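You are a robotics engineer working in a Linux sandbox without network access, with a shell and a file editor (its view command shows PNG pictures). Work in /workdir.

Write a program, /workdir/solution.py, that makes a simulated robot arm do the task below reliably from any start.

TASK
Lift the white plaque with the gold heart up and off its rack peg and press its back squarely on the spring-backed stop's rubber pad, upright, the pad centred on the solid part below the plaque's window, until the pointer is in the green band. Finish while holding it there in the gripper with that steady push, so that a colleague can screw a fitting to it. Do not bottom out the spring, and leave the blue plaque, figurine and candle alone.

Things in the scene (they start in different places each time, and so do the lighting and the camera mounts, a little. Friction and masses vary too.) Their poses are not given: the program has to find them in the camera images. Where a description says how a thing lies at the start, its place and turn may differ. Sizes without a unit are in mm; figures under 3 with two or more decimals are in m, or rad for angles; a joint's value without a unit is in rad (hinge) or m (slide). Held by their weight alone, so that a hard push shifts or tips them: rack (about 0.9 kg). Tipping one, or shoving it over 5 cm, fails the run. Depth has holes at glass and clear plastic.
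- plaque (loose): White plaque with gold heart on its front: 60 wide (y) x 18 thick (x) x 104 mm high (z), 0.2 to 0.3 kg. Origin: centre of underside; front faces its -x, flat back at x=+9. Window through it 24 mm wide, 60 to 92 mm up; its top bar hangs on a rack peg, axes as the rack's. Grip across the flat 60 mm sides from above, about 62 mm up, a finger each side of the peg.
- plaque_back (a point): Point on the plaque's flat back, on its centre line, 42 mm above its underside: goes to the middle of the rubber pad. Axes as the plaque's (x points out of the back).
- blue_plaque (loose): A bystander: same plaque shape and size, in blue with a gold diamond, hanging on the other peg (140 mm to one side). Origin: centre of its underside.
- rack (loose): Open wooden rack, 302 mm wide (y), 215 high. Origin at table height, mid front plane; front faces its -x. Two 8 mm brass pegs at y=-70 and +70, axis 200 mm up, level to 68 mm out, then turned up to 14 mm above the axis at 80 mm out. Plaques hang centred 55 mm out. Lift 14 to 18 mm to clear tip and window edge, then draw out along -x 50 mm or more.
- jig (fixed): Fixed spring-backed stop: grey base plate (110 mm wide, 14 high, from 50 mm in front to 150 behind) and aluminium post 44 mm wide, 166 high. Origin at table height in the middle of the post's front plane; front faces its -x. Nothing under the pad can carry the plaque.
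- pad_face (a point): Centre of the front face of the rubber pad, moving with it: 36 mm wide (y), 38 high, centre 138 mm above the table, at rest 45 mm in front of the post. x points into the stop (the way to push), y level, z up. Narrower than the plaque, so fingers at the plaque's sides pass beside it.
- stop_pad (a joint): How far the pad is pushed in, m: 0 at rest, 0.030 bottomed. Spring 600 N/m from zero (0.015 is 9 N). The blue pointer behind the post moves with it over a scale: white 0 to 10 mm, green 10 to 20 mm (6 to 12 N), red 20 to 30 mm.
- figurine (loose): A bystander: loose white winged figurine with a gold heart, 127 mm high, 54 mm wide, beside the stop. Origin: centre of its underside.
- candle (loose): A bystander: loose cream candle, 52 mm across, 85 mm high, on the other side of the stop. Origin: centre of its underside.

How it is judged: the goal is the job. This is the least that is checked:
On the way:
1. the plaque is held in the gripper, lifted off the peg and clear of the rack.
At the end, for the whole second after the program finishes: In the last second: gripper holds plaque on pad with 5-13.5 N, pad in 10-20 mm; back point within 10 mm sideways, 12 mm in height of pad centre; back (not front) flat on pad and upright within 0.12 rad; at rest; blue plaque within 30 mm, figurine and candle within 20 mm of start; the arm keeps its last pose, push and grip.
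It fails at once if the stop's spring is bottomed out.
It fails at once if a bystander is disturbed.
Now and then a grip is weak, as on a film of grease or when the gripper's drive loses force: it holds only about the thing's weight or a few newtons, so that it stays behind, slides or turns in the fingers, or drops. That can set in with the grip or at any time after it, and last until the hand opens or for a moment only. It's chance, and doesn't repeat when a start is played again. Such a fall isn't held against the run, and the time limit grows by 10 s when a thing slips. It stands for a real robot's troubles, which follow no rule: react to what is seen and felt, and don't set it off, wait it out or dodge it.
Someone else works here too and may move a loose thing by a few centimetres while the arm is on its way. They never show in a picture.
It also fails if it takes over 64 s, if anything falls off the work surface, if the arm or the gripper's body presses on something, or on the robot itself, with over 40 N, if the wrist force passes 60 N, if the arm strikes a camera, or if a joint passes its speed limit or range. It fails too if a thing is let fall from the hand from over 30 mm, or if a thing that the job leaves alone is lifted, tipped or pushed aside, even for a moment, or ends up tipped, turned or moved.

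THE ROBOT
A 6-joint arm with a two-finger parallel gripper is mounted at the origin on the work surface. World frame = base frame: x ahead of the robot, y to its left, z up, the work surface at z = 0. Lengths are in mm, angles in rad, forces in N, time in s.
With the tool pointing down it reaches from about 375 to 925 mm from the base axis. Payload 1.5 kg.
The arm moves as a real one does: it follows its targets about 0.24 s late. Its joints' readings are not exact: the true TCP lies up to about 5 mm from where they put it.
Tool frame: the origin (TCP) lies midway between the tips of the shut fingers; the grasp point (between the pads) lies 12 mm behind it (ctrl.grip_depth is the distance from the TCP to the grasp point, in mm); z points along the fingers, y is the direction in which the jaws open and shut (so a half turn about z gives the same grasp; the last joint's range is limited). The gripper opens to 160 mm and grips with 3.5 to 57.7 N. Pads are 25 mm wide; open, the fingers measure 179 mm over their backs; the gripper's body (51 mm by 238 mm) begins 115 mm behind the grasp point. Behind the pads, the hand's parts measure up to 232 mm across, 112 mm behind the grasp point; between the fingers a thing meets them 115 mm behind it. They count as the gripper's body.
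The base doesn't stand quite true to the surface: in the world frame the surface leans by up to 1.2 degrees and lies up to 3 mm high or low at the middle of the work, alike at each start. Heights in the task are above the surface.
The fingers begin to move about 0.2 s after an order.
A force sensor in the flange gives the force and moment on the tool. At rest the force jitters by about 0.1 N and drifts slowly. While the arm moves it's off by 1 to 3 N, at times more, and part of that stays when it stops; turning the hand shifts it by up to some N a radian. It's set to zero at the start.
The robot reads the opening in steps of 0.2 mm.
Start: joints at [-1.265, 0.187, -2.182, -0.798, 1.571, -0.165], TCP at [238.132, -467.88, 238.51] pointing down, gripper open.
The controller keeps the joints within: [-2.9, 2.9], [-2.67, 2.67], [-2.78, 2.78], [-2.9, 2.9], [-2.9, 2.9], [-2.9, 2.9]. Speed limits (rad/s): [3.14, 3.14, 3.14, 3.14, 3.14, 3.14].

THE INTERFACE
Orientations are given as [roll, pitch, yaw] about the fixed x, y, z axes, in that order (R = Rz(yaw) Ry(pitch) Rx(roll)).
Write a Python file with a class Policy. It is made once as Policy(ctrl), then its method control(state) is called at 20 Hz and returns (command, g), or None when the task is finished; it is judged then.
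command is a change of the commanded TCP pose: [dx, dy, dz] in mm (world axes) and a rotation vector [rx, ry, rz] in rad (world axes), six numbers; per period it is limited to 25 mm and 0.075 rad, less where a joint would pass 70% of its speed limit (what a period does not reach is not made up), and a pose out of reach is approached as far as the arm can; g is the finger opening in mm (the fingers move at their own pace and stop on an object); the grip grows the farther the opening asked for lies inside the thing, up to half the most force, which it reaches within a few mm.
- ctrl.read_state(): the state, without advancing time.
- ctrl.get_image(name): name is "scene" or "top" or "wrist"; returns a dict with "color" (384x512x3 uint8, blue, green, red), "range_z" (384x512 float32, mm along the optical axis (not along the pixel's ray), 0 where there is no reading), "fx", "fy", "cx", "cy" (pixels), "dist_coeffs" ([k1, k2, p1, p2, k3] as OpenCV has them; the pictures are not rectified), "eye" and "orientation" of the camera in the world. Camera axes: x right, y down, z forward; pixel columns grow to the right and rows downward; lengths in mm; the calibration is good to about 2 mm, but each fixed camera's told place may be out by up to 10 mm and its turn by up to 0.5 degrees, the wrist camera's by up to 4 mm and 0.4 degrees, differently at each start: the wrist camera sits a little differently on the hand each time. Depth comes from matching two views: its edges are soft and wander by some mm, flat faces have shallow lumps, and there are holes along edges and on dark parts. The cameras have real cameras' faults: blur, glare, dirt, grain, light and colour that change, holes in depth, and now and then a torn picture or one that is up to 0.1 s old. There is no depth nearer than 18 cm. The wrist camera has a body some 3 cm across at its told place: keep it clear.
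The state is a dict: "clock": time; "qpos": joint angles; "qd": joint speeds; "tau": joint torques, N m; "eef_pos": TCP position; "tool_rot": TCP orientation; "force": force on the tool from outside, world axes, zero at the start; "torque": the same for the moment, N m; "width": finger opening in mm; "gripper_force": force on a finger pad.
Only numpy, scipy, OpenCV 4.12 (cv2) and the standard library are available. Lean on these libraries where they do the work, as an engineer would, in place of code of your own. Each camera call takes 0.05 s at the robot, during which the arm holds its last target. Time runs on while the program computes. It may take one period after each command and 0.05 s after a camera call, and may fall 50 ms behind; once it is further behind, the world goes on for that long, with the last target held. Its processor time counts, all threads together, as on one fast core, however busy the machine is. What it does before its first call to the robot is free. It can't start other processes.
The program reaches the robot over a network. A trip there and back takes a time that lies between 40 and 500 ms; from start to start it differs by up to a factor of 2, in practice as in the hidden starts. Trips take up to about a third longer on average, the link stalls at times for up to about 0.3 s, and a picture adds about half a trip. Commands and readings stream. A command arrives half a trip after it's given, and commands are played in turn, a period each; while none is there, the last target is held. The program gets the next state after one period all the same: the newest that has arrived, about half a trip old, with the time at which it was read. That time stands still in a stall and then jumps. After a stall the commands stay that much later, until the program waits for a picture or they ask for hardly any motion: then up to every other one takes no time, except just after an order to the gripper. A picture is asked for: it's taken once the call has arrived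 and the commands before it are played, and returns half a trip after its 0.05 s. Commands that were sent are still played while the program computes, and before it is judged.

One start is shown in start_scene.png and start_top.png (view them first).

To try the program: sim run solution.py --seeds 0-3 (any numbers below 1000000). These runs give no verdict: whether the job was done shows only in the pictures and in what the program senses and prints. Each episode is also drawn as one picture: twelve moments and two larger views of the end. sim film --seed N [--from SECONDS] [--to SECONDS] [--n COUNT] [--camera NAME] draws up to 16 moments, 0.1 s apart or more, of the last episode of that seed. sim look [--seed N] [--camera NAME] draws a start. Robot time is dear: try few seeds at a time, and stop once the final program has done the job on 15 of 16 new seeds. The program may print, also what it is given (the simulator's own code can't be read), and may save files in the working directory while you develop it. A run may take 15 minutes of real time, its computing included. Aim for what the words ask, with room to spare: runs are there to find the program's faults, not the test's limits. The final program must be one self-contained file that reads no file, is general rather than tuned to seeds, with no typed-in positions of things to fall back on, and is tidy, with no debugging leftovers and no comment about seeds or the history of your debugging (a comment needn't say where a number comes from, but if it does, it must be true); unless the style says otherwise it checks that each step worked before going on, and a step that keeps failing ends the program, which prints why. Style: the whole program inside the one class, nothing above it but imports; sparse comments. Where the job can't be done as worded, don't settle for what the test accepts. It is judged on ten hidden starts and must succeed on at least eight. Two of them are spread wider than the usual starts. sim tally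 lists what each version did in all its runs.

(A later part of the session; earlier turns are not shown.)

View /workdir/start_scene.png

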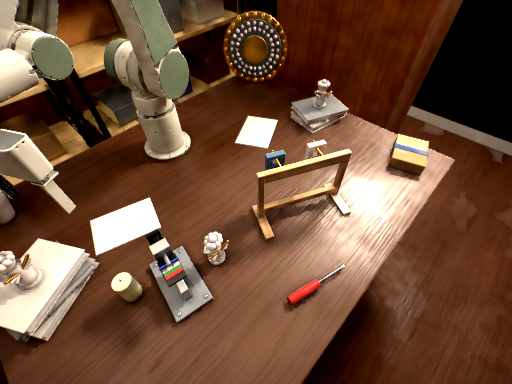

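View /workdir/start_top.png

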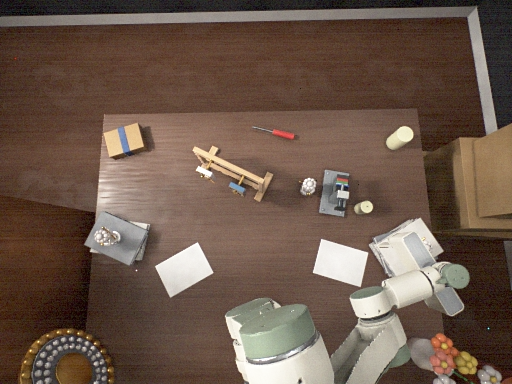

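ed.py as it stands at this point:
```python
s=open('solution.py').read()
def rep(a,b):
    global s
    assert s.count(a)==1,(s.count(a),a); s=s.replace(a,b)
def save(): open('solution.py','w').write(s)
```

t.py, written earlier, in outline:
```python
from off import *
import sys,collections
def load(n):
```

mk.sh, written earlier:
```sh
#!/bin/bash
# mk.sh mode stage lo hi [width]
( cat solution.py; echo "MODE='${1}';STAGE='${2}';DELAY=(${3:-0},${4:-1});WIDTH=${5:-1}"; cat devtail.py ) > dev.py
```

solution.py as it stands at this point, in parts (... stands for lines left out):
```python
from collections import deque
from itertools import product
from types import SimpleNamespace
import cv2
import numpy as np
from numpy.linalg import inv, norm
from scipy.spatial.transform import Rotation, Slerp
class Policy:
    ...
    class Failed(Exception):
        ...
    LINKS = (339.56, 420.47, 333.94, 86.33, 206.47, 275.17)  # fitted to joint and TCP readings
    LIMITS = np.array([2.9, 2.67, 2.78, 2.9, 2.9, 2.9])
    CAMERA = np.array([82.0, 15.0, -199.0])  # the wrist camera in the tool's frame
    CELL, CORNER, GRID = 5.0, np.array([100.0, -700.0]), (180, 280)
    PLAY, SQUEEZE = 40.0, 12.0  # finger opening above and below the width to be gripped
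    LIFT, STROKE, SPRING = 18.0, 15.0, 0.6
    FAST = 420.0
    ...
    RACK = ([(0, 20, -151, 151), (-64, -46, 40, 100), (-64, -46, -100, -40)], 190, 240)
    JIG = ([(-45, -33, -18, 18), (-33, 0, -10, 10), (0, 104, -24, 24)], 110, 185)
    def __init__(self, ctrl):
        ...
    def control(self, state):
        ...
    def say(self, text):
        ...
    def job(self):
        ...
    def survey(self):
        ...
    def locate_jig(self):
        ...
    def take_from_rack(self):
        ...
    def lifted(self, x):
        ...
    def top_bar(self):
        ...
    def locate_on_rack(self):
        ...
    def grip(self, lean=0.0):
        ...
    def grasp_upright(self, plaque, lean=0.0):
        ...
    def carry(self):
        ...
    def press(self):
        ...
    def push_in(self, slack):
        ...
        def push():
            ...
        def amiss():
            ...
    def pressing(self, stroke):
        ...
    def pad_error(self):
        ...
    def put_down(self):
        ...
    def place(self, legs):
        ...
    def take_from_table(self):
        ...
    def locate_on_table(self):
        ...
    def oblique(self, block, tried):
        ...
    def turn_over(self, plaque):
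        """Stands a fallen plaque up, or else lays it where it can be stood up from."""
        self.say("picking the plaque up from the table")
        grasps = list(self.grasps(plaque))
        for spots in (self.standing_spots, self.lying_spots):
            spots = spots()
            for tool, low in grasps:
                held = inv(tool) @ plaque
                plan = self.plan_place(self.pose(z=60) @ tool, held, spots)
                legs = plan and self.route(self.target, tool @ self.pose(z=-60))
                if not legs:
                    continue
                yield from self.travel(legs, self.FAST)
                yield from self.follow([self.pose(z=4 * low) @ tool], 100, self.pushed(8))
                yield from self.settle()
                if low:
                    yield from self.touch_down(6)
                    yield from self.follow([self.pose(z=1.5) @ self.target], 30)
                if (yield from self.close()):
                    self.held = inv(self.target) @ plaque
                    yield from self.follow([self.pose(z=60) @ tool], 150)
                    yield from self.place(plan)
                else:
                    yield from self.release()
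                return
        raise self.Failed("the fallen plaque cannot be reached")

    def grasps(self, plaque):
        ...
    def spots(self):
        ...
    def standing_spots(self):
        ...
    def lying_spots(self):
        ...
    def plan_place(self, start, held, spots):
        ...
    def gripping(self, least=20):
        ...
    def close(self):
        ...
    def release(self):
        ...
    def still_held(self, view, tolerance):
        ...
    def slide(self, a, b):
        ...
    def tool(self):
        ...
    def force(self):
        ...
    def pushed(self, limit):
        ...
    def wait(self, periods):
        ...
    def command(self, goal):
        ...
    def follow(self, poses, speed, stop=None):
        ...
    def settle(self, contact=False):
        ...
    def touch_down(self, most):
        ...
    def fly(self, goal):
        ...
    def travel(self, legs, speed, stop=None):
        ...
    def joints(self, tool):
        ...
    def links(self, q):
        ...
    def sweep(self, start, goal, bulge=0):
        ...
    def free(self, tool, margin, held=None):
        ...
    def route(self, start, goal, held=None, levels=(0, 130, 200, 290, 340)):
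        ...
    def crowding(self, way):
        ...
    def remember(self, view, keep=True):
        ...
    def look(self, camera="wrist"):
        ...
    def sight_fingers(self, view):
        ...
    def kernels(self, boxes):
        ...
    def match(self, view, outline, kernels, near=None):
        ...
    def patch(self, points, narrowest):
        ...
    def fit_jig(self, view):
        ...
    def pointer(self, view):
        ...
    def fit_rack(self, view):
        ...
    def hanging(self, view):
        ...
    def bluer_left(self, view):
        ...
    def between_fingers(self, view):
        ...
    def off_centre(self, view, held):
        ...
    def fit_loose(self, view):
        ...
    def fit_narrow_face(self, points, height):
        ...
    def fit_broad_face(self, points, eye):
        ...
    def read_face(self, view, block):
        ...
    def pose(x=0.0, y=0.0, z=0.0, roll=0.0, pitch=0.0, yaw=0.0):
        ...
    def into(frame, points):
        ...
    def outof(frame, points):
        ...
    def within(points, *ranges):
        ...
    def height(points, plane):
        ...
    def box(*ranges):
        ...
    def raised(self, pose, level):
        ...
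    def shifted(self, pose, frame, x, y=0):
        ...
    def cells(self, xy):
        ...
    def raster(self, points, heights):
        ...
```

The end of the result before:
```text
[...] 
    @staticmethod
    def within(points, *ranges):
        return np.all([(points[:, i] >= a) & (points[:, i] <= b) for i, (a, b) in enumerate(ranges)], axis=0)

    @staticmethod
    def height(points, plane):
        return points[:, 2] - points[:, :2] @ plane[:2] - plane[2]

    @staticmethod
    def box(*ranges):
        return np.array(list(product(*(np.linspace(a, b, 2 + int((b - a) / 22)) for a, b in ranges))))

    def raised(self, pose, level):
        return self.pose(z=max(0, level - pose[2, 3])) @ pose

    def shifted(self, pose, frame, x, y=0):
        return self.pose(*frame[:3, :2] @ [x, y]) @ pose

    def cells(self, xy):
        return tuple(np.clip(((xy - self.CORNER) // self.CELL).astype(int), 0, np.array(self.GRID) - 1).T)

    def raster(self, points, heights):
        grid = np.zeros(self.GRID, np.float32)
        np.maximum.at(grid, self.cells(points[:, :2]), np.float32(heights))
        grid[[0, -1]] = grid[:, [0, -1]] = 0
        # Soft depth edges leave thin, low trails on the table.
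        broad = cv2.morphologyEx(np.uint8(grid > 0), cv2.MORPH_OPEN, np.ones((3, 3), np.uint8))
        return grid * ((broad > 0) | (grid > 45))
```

```bash
cd /workdir; python3 - <<'E'
from ed import *
rep('''        for spots in (self.standing_spots, self.lying_spots):
            spots = spots()
''','''        for spots in (self.standing_spots(), self.lying_spots()):
''')
save()
E
sim run solution.py --seeds 100-107
```

```text
seed 100: ran (25.48 s, 0.42 s of it while the program computed)
  peaks (forces smoothed over 0.04 s; joint_speed as a share of its limit): {'wrist_N': 10.07, 'joint_speed': 0.35}
  printed:
     13.8 s  plaque off the peg
     24.1 s  holding: pointer at 14.1 mm, push 9.4 N, off centre by 0.1 mm sideways and 0.0 mm up, skew 0.001 rad
seed 101: ran (24.29 s, 0.41 s of it while the program computed)
  peaks (forces smoothed over 0.04 s; joint_speed as a share of its limit): {'wrist_N': 9.72, 'joint_speed': 0.24}
  printed:
     14.7 s  plaque off the peg
     22.9 s  holding: pointer at 14.9 mm, push 9.5 N, off centre by 0.1 mm sideways and 0.0 mm up, skew 0.001 rad
seed 102: ran (23.94 s, 0.39 s of it while the program computed)
  peaks (forces smoothed over 0.04 s; joint_speed as a share of its limit): {'wrist_N': 9.04, 'joint_speed': 0.25}
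  printed:
     14.1 s  plaque off the peg
     22.6 s  holding: pointer at 14.8 mm, push 8.9 N, off centre by 0.2 mm sideways and -0.3 mm up, skew 0.003 rad
seed 103: ran (24.07 s, 0.46 s of it while the program computed)
  peaks (forces smoothed over 0.04 s; joint_speed as a share of its limit): {'wrist_N': 9.06, 'joint_speed': 0.25}
  printed:
     15.1 s  plaque off the peg
     22.6 s  holding: pointer at 14.3 mm, push 9.0 N, off centre by 0.2 mm sideways and -0.6 mm up, skew 0.003 rad
seed 104: ran (25.46 s, 0.3 s of it while the program computed)
  peaks (forces smoothed over 0.04 s; joint_speed as a share of its limit): {'wrist_N': 9.88, 'joint_speed': 0.25}
  printed:
     14.2 s  plaque off the peg
     24.1 s  holding: pointer at 15.5 mm, push 9.4 N, off centre by 0.2 mm sideways and -0.0 mm up, skew 0.004 rad
seed 105: ran (24.95 s, 0.33 s of it while the program computed)
  peaks (forces smoothed over 0.04 s; joint_speed as a share of its limit): {'wrist_N': 9.94, 'joint_speed': 0.23}
  printed:
     14.7 s  plaque off the peg
     23.5 s  holding: pointer at 15.2 mm, push 9.1 N, off centre by -0.0 mm sideways and -0.1 mm up, skew 0.002 rad
seed 106: ran (27.1 s, 0.3 s of it while the program computed)
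  peaks (forces smoothed over 0.04 s; joint_speed as a share of its limit): {'wrist_N': 10.21, 'joint_speed': 0.25}
  printed:
     15.4 s  plaque off the peg
     25.7 s  holding: pointer at 15.2 mm, push 9.7 N, off centre by 0.3 mm sideways and 0.0 mm up, skew 0.002 rad
seed 107: ran (27.68 s, 0.38 s of it while the program computed)
  peaks (forces smoothed over 0.04 s; joint_speed as a share of its limit): {'wrist_N': 9.31, 'joint_speed': 0.29}
  printed:
     14.8 s  plaque off the peg
     26.3 s  holding: pointer at 13.4 mm, push 8.8 N, off centre by -0.3 mm sideways and 0.1 mm up, skew 0.003 rad
seed 100 drawn, picture: /workdir/pics/film_45_100.png
seed 101 drawn, picture: /workdir/pics/film_45_101.png
seed 102 drawn, picture: /workdir/pics/film_45_102.png
seed 103 drawn, picture: /workdir/pics/film_45_103.png
seed 104 drawn, picture: /workdir/pics/film_45_104.png
seed 105 drawn, picture: /workdir/pics/film_45_105.png
seed 106 drawn, picture: /workdir/pics/film_45_106.png
seed 107 drawn, picture: /workdir/pics/film_45_107.png
8 run
```

```bash
cd /workdir; sim run solution.py --seeds 108-115 | grep -v drawn; cat > ends.py <<'E'
import cv2,glob,numpy as np,sys
fs=[sorted(glob.glob(f'pics/film_*_{s}.png'))[-1] for s in range(100,116)]
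for n,part in enumerate((fs[:8],fs[8:])):
    t=[]
    for f in part:
        im=cv2.imread(f); t.append(np.hstack([cv2.resize(im[675:,:600],(400,300)),cv2.resize(im[0:225,0:300],(400,300)),cv2.resize(im[450:675,900:1200],(400,300))]))
    cv2.imwrite(f'end{n}.png',np.hstack([np.vstack(t[:4]),np.vstack(t[4:])]))
E
python3 ends.py
```

View /workdir/end0.png

View /workdir/end1.png

```text
seed 108: ran (27.49 s, 0.34 s of it while the program computed)
  peaks (forces smoothed over 0.04 s; joint_speed as a share of its limit): {'wrist_N': 9.53, 'joint_speed': 0.35}
  printed:
     15.0 s  plaque off the peg
     26.1 s  holding: pointer at 14.4 mm, push 8.8 N, off centre by -0.2 mm sideways and -0.1 mm up, skew 0.010 rad
seed 109: ran (25.04 s, 0.38 s of it while the program computed)
  peaks (forces smoothed over 0.04 s; joint_speed as a share of its limit): {'wrist_N': 9.79, 'joint_speed': 0.25}
  printed:
     15.3 s  plaque off the peg
     23.5 s  holding: pointer at 14.8 mm, push 9.1 N, off centre by 0.2 mm sideways and -0.3 mm up, skew 0.004 rad
seed 110: ran (24.83 s, 0.38 s of it while the program computed)
  peaks (forces smoothed over 0.04 s; joint_speed as a share of its limit): {'wrist_N': 9.78, 'joint_speed': 0.24}
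  printed:
     15.3 s  plaque off the peg
     23.4 s  holding: pointer at 14.6 mm, push 9.4 N, off centre by 0.2 mm sideways and -0.1 mm up, skew 0.002 rad
seed 111: ran (25.49 s, 0.38 s of it while the program computed)
  peaks (forces smoothed over 0.04 s; joint_speed as a share of its limit): {'wrist_N': 9.49, 'joint_speed': 0.29}
  printed:
     15.0 s  plaque off the peg
     24.1 s  holding: pointer at 13.9 mm, push 8.5 N, off centre by -0.1 mm sideways and 0.1 mm up, skew 0.001 rad
seed 112: ran (26.07 s, 0.33 s of it while the program computed)
  peaks (forces smoothed over 0.04 s; joint_speed as a share of its limit): {'wrist_N': 10.01, 'joint_speed': 0.23}
  printed:
     14.1 s  plaque off the peg
     24.7 s  holding: pointer at 14.8 mm, push 9.1 N, off centre by 0.0 mm sideways and 0.0 mm up, skew 0.001 rad
seed 113: ran (23.27 s, 0.38 s of it while the program computed)
  peaks (forces smoothed over 0.04 s; joint_speed as a share of its limit): {'wrist_N': 10.14, 'joint_speed': 0.24}
  printed:
     14.3 s  plaque off the peg
     21.9 s  holding: pointer at 15.7 mm, push 9.3 N, off centre by 0.4 mm sideways and -0.1 mm up, skew 0.001 rad
seed 114: ran (26.3 s, 0.38 s of it while the program computed)
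  peaks (forces smoothed over 0.04 s; joint_speed as a share of its limit): {'wrist_N': 10.39, 'joint_speed': 0.28}
  printed:
     14.7 s  plaque off the peg
     24.9 s  holding: pointer at 15.4 mm, push 9.3 N, off centre by 0.0 mm sideways and 0.0 mm up, skew 0.005 rad
seed 115: ran (30.52 s, 0.31 s of it while the program computed)
  peaks (forces smoothed over 0.04 s; joint_speed as a share of its limit): {'wrist_N': 9.7, 'joint_speed': 0.27}
  printed:
     16.8 s  plaque off the peg
     29.1 s  holding: pointer at 14.0 mm, push 9.6 N, off centre by 0.1 mm sideways and -0.3 mm up, skew 0.003 rad
8 run
```

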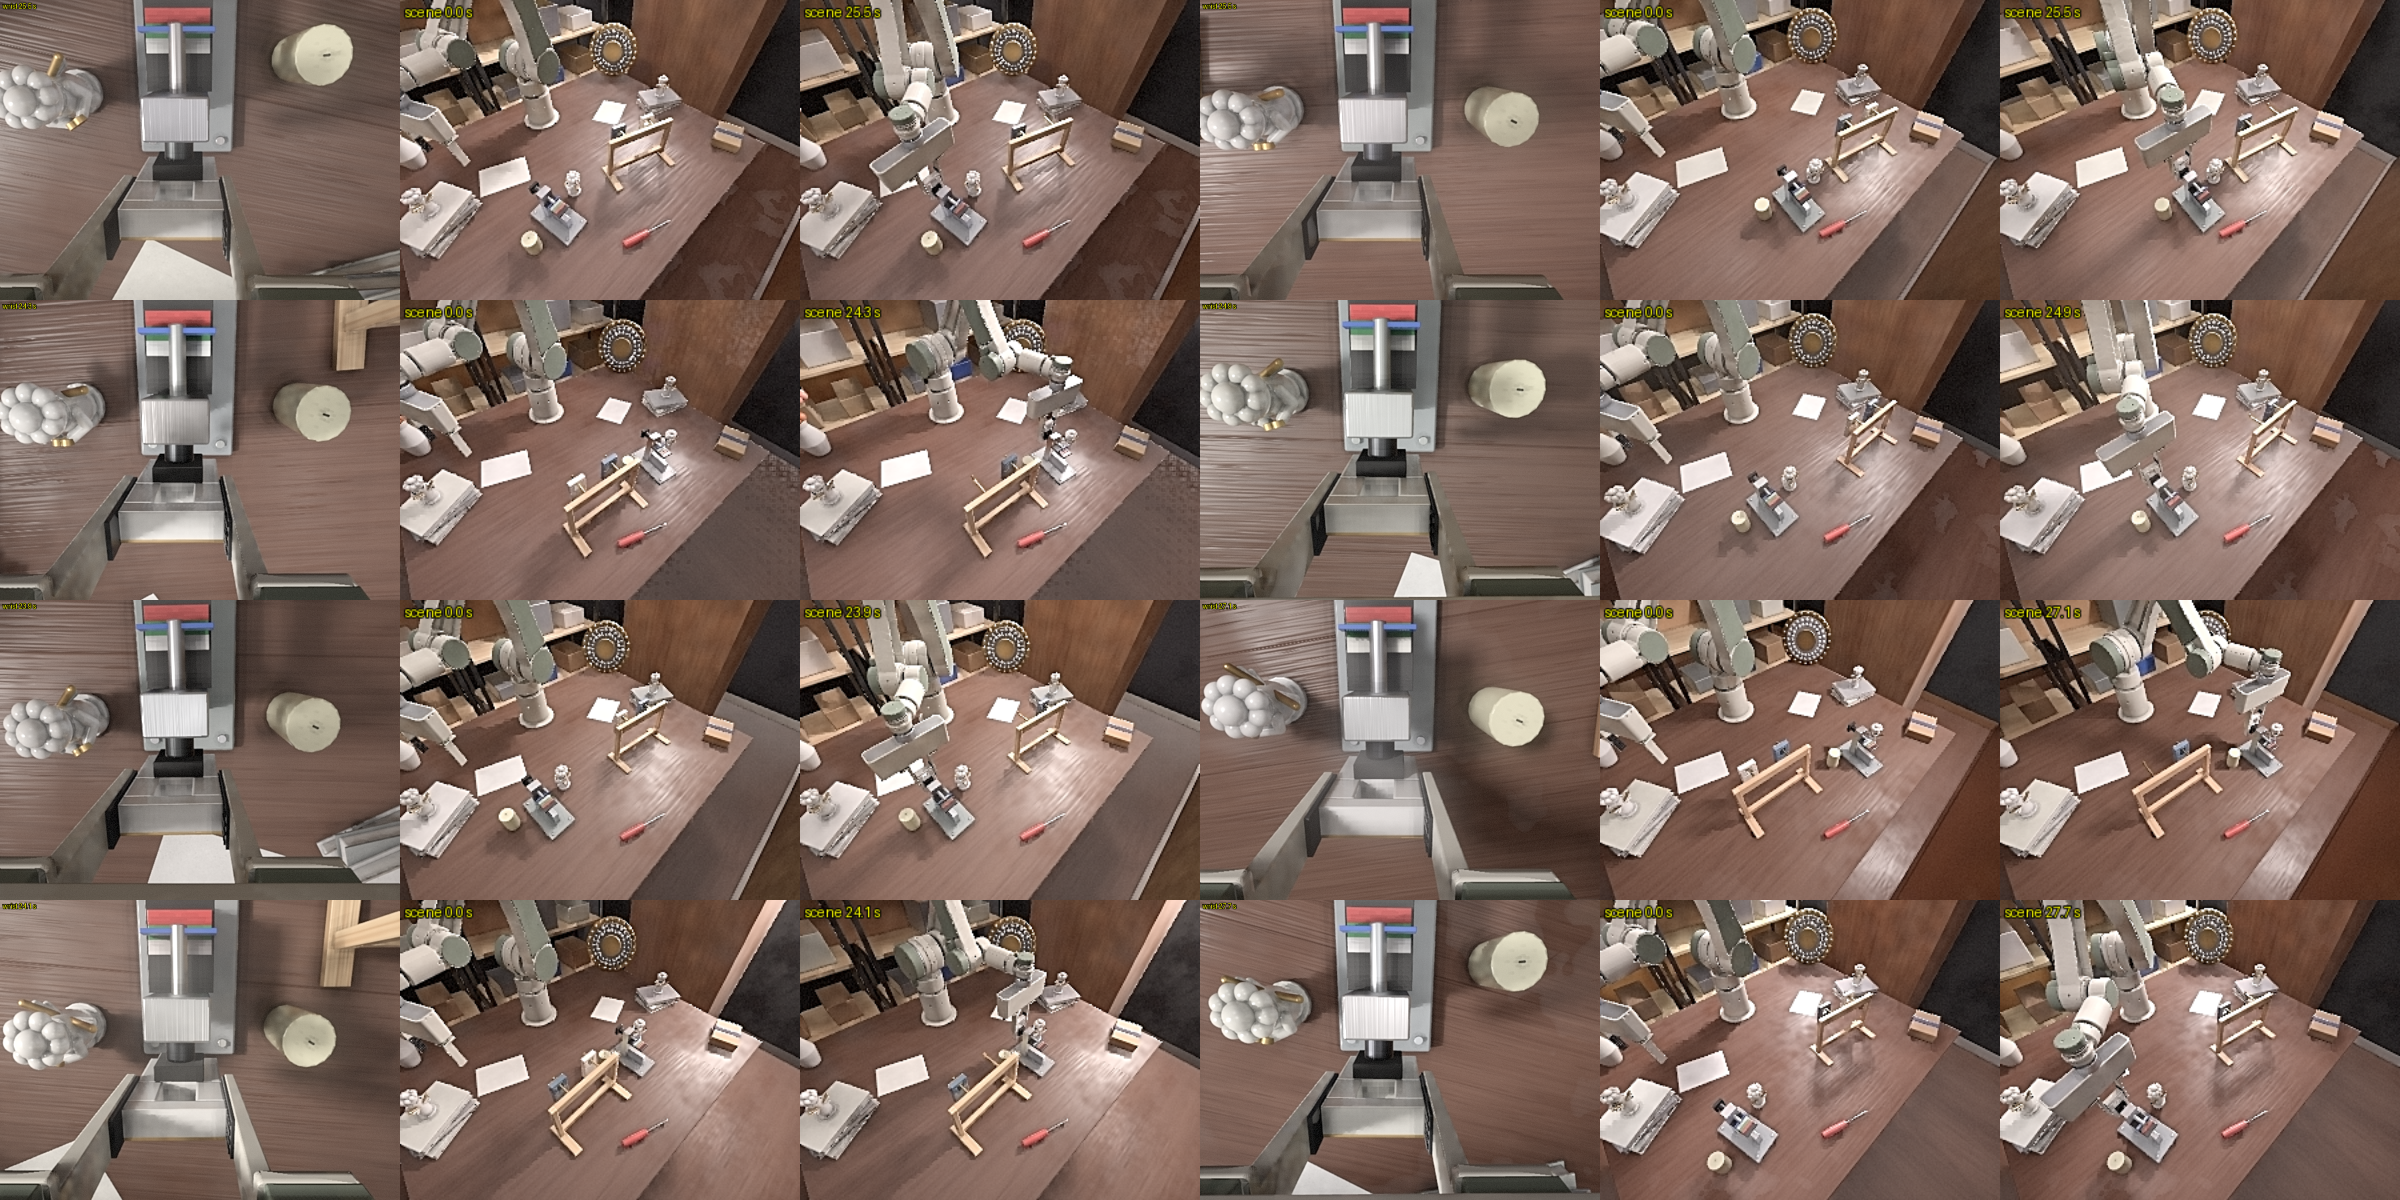

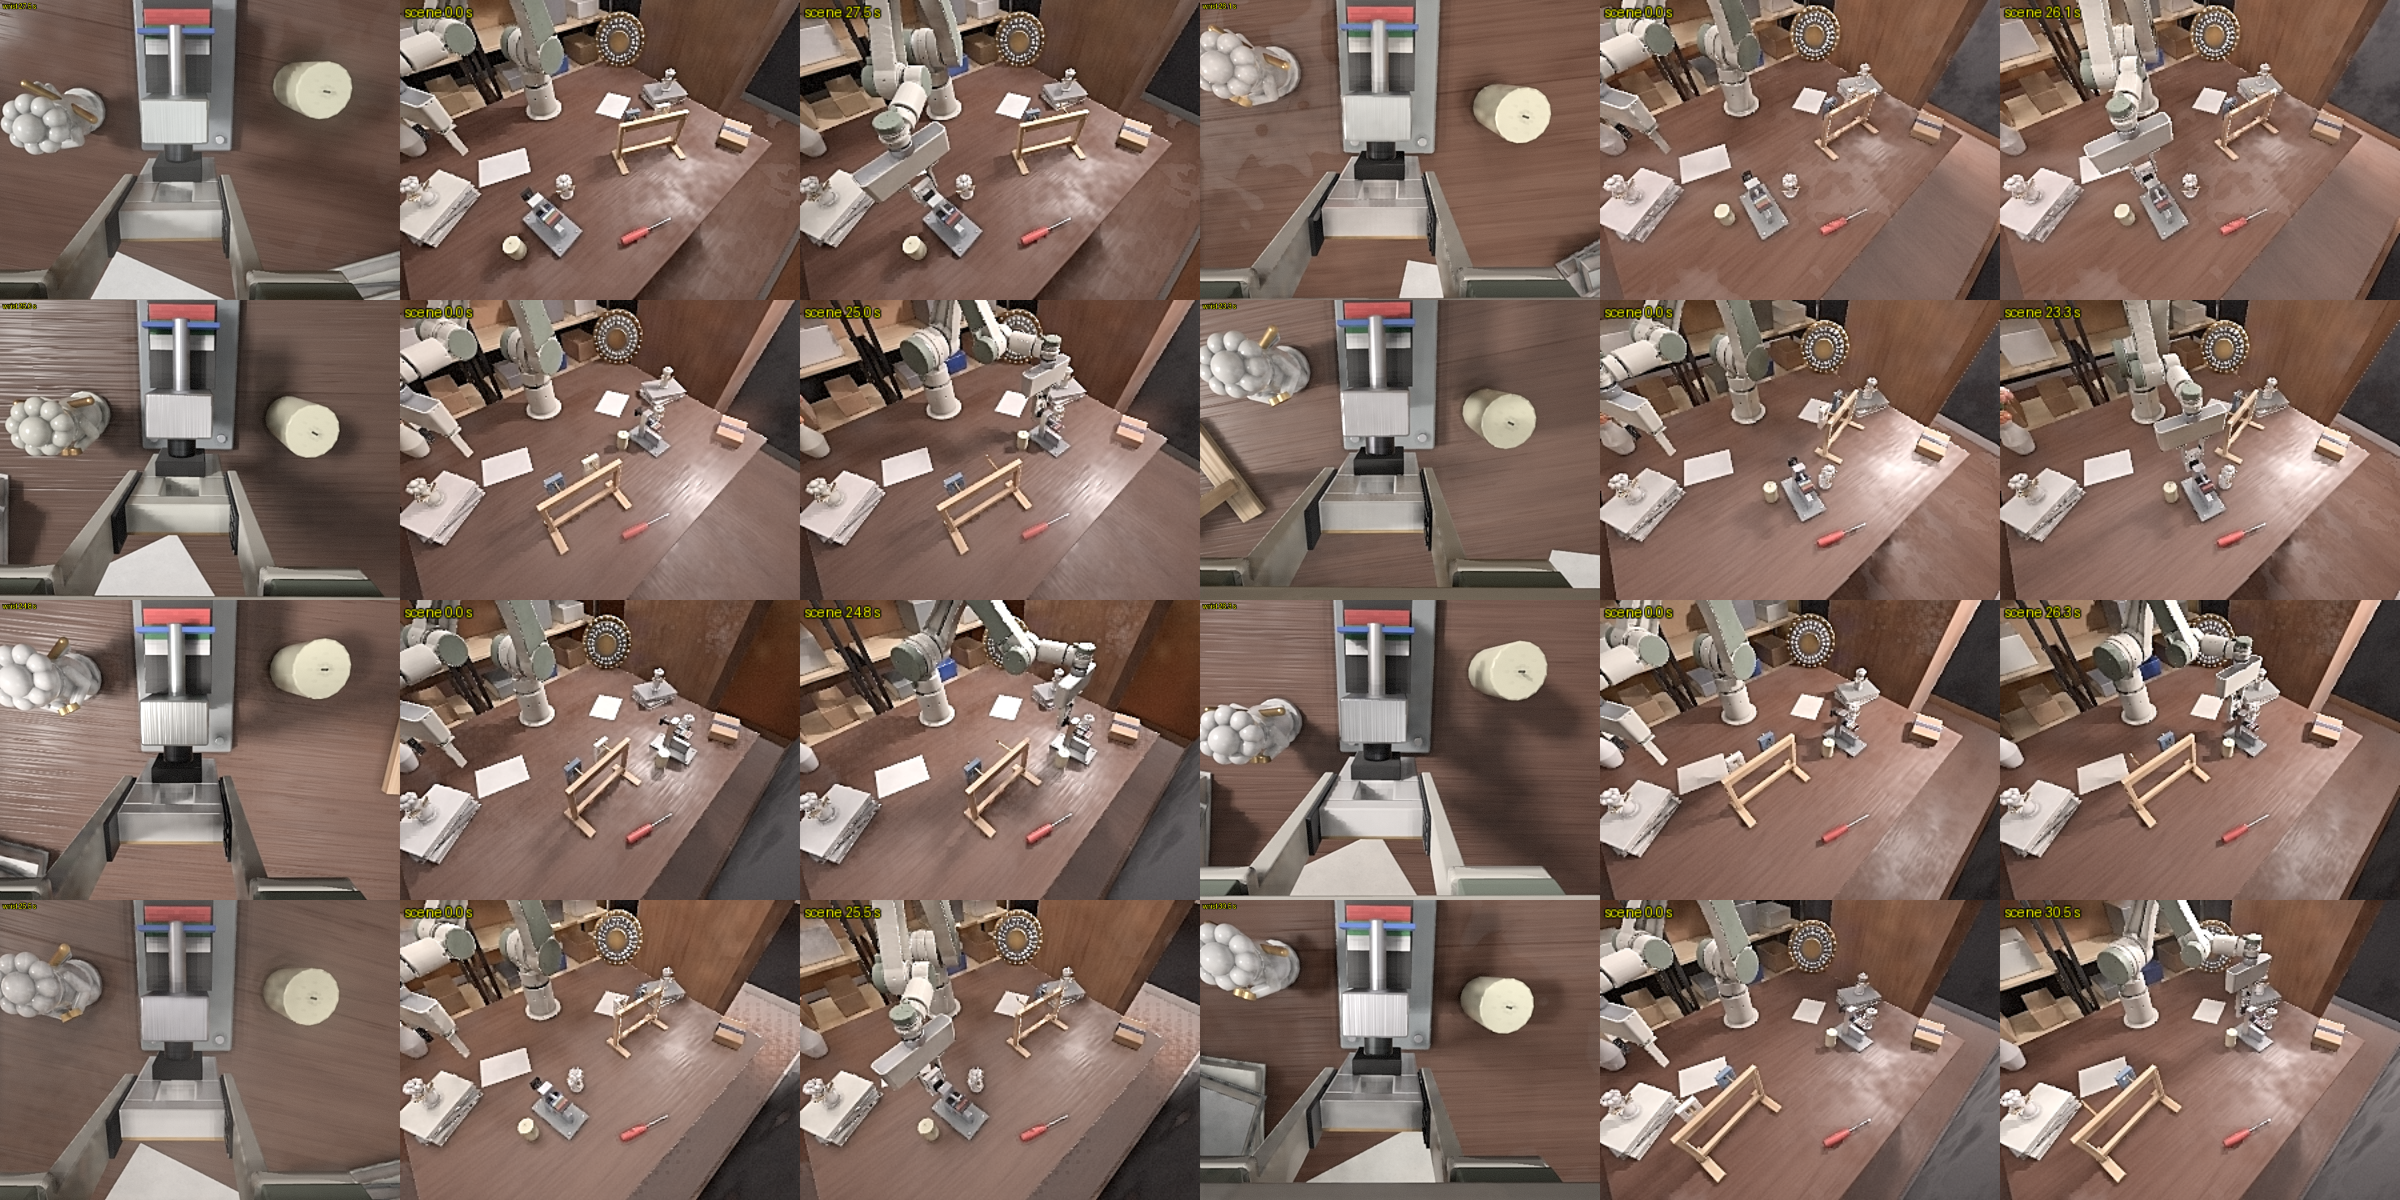

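```bash
cd /workdir; cat > t3.py <<'E'
from t import *
d,p,L=load('9058_33038'); v=L(7); p.remember(L(1)); v=L(7); p.held=p.between_fingers(v); p.target=p.tool(); p.pointer_rest=57.6; p.opening=48
st=dict(p.state); p.look=lambda *a: v
def job():
    print('press ->',(yield from p.press())); yield from p.put_down(); print('put down, held:',p.held)
p.steps=job()
for i in range(2000):  # ideal arm whose push meets no resistance
    T=p.table@p.target; st=dict(st,clock=i*.05,eef_pos=T[:3,3],tool_rot=Rot.from_matrix(T[:3,:3]).as_euler('xyz'))
    out=p.control(st)
    if out is None: break
    st['width']=max(59.8,out[1])
E
python3 t3.py; sim tally | cut -c1-170 | tail -40; mkdir -p dev; mv ex.py ex2.py grab.py k.py k2.py t.py t2.py t3.py tl.py u.py off.py ed.py show.py ends.py dev.py devtail.py mk.sh m*.png end?.png data dev/; rm -rf __pycache__; grep -n "#" solution.py; ls
```

```text
  1.4 s  the push does not hold
  2.8 s  the push does not hold
press -> False
put down, held: None
versions 1-6: 20 runs
version 7, dev.py: 2 runs, on seeds 14-15; peak wrist force 10 N, highest fall 0 mm, largest shift of a thing to be left alone 0 mm
version 8, dev.py: 2 runs, on seeds 16-17; peak wrist force 11 N, highest fall 106 mm, largest shift of a thing to be left alone 0 mm
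version 9, dev.py: 1 runs, on seeds 18; peak wrist force 16 N, highest fall 42 mm, largest shift of a thing to be left alone 0 mm
version 10, dev.py: 1 runs, on seeds 19; peak wrist force 10 N, highest fall 0 mm, largest shift of a thing to be left alone 0 mm
version 11, dev.py: 1 runs, on seeds 20; peak wrist force 12 N, highest fall 0 mm, largest shift of a thing to be left alone 0 mm
version 12, dev.py: 1 runs, on seeds 21; peak wrist force 17 N, highest fall 0 mm, largest shift of a thing to be left alone 0 mm
version 13, dev.py: 2 runs, on seeds 22-23; peak wrist force 13 N, highest fall 2 mm, largest shift of a thing to be left alone 4 mm
version 14, dev.py: 1 runs, on seeds 24; peak wrist force 16 N, highest fall 0 mm, largest shift of a thing to be left alone 0 mm
version 15, dev.py: 2 runs, on seeds 23,25; peak wrist force 12 N, highest fall 3 mm, largest shift of a thing to be left alone 15 mm
version 16, dev.py: 2 runs, on seeds 26-27; peak wrist force 19 N, highest fall 69 mm, largest shift of a thing to be left alone 0 mm
version 17, dev.py: 2 runs, on seeds 27-28; peak wrist force 32 N, highest fall 68 mm, largest shift of a thing to be left alone 0 mm
version 18, solution.py as it stands: 16 runs, on seeds 100-115; peak wrist force 10 N, highest fall 0 mm, largest shift of a thing to be left alone 0 mm
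21:    LINKS = (339.56, 420.47, 333.94, 86.33, 206.47, 275.17)  # fitted to joint and TCP readings
23:    CAMERA = np.array([82.0, 15.0, -199.0])  # the wrist camera in the tool's frame
25:    PLAY, SQUEEZE = 40.0, 12.0  # finger opening above and below the width to be gripped
28:    # Outlines from above: boxes (x0, x1, y0, y1) and the band of heights they lie in.
49:        self.side = None  # y of the white plaque's peg
50:        self.loose = None  # where the plaque was last known, once off the peg
51:        self.doubt = False  # whether a standing plaque may be the wrong way up or round
52:        self.held = None  # the plaque in the tool's frame
70:    # ---- the job
99:        # Rack and stop enter the height map later, from the more exact wrist pictures.
115:                # The wrist camera knows the table's height better than the fixed ones.
125:        # Close to the base, only a leaning hand can draw the plaque out far enough.
255:        goal = self.pose(z=1) @ self.pressing(self.STROKE + 1.5)  # the arm gives way under the push
287:    # ---- after a slip
456:    # ---- hand
496:    # ---- motion
582:    # ---- planning
668:    # ---- vision
725:        z = eye[2] + (x - eye[0]) / slope  # where the sight line over the tips meets their front
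936:    # ---- geometry
978:        # Soft depth edges leave thin, low trails on the table.
dev
pics
solution.py
start_scene.png
start_top.png
```

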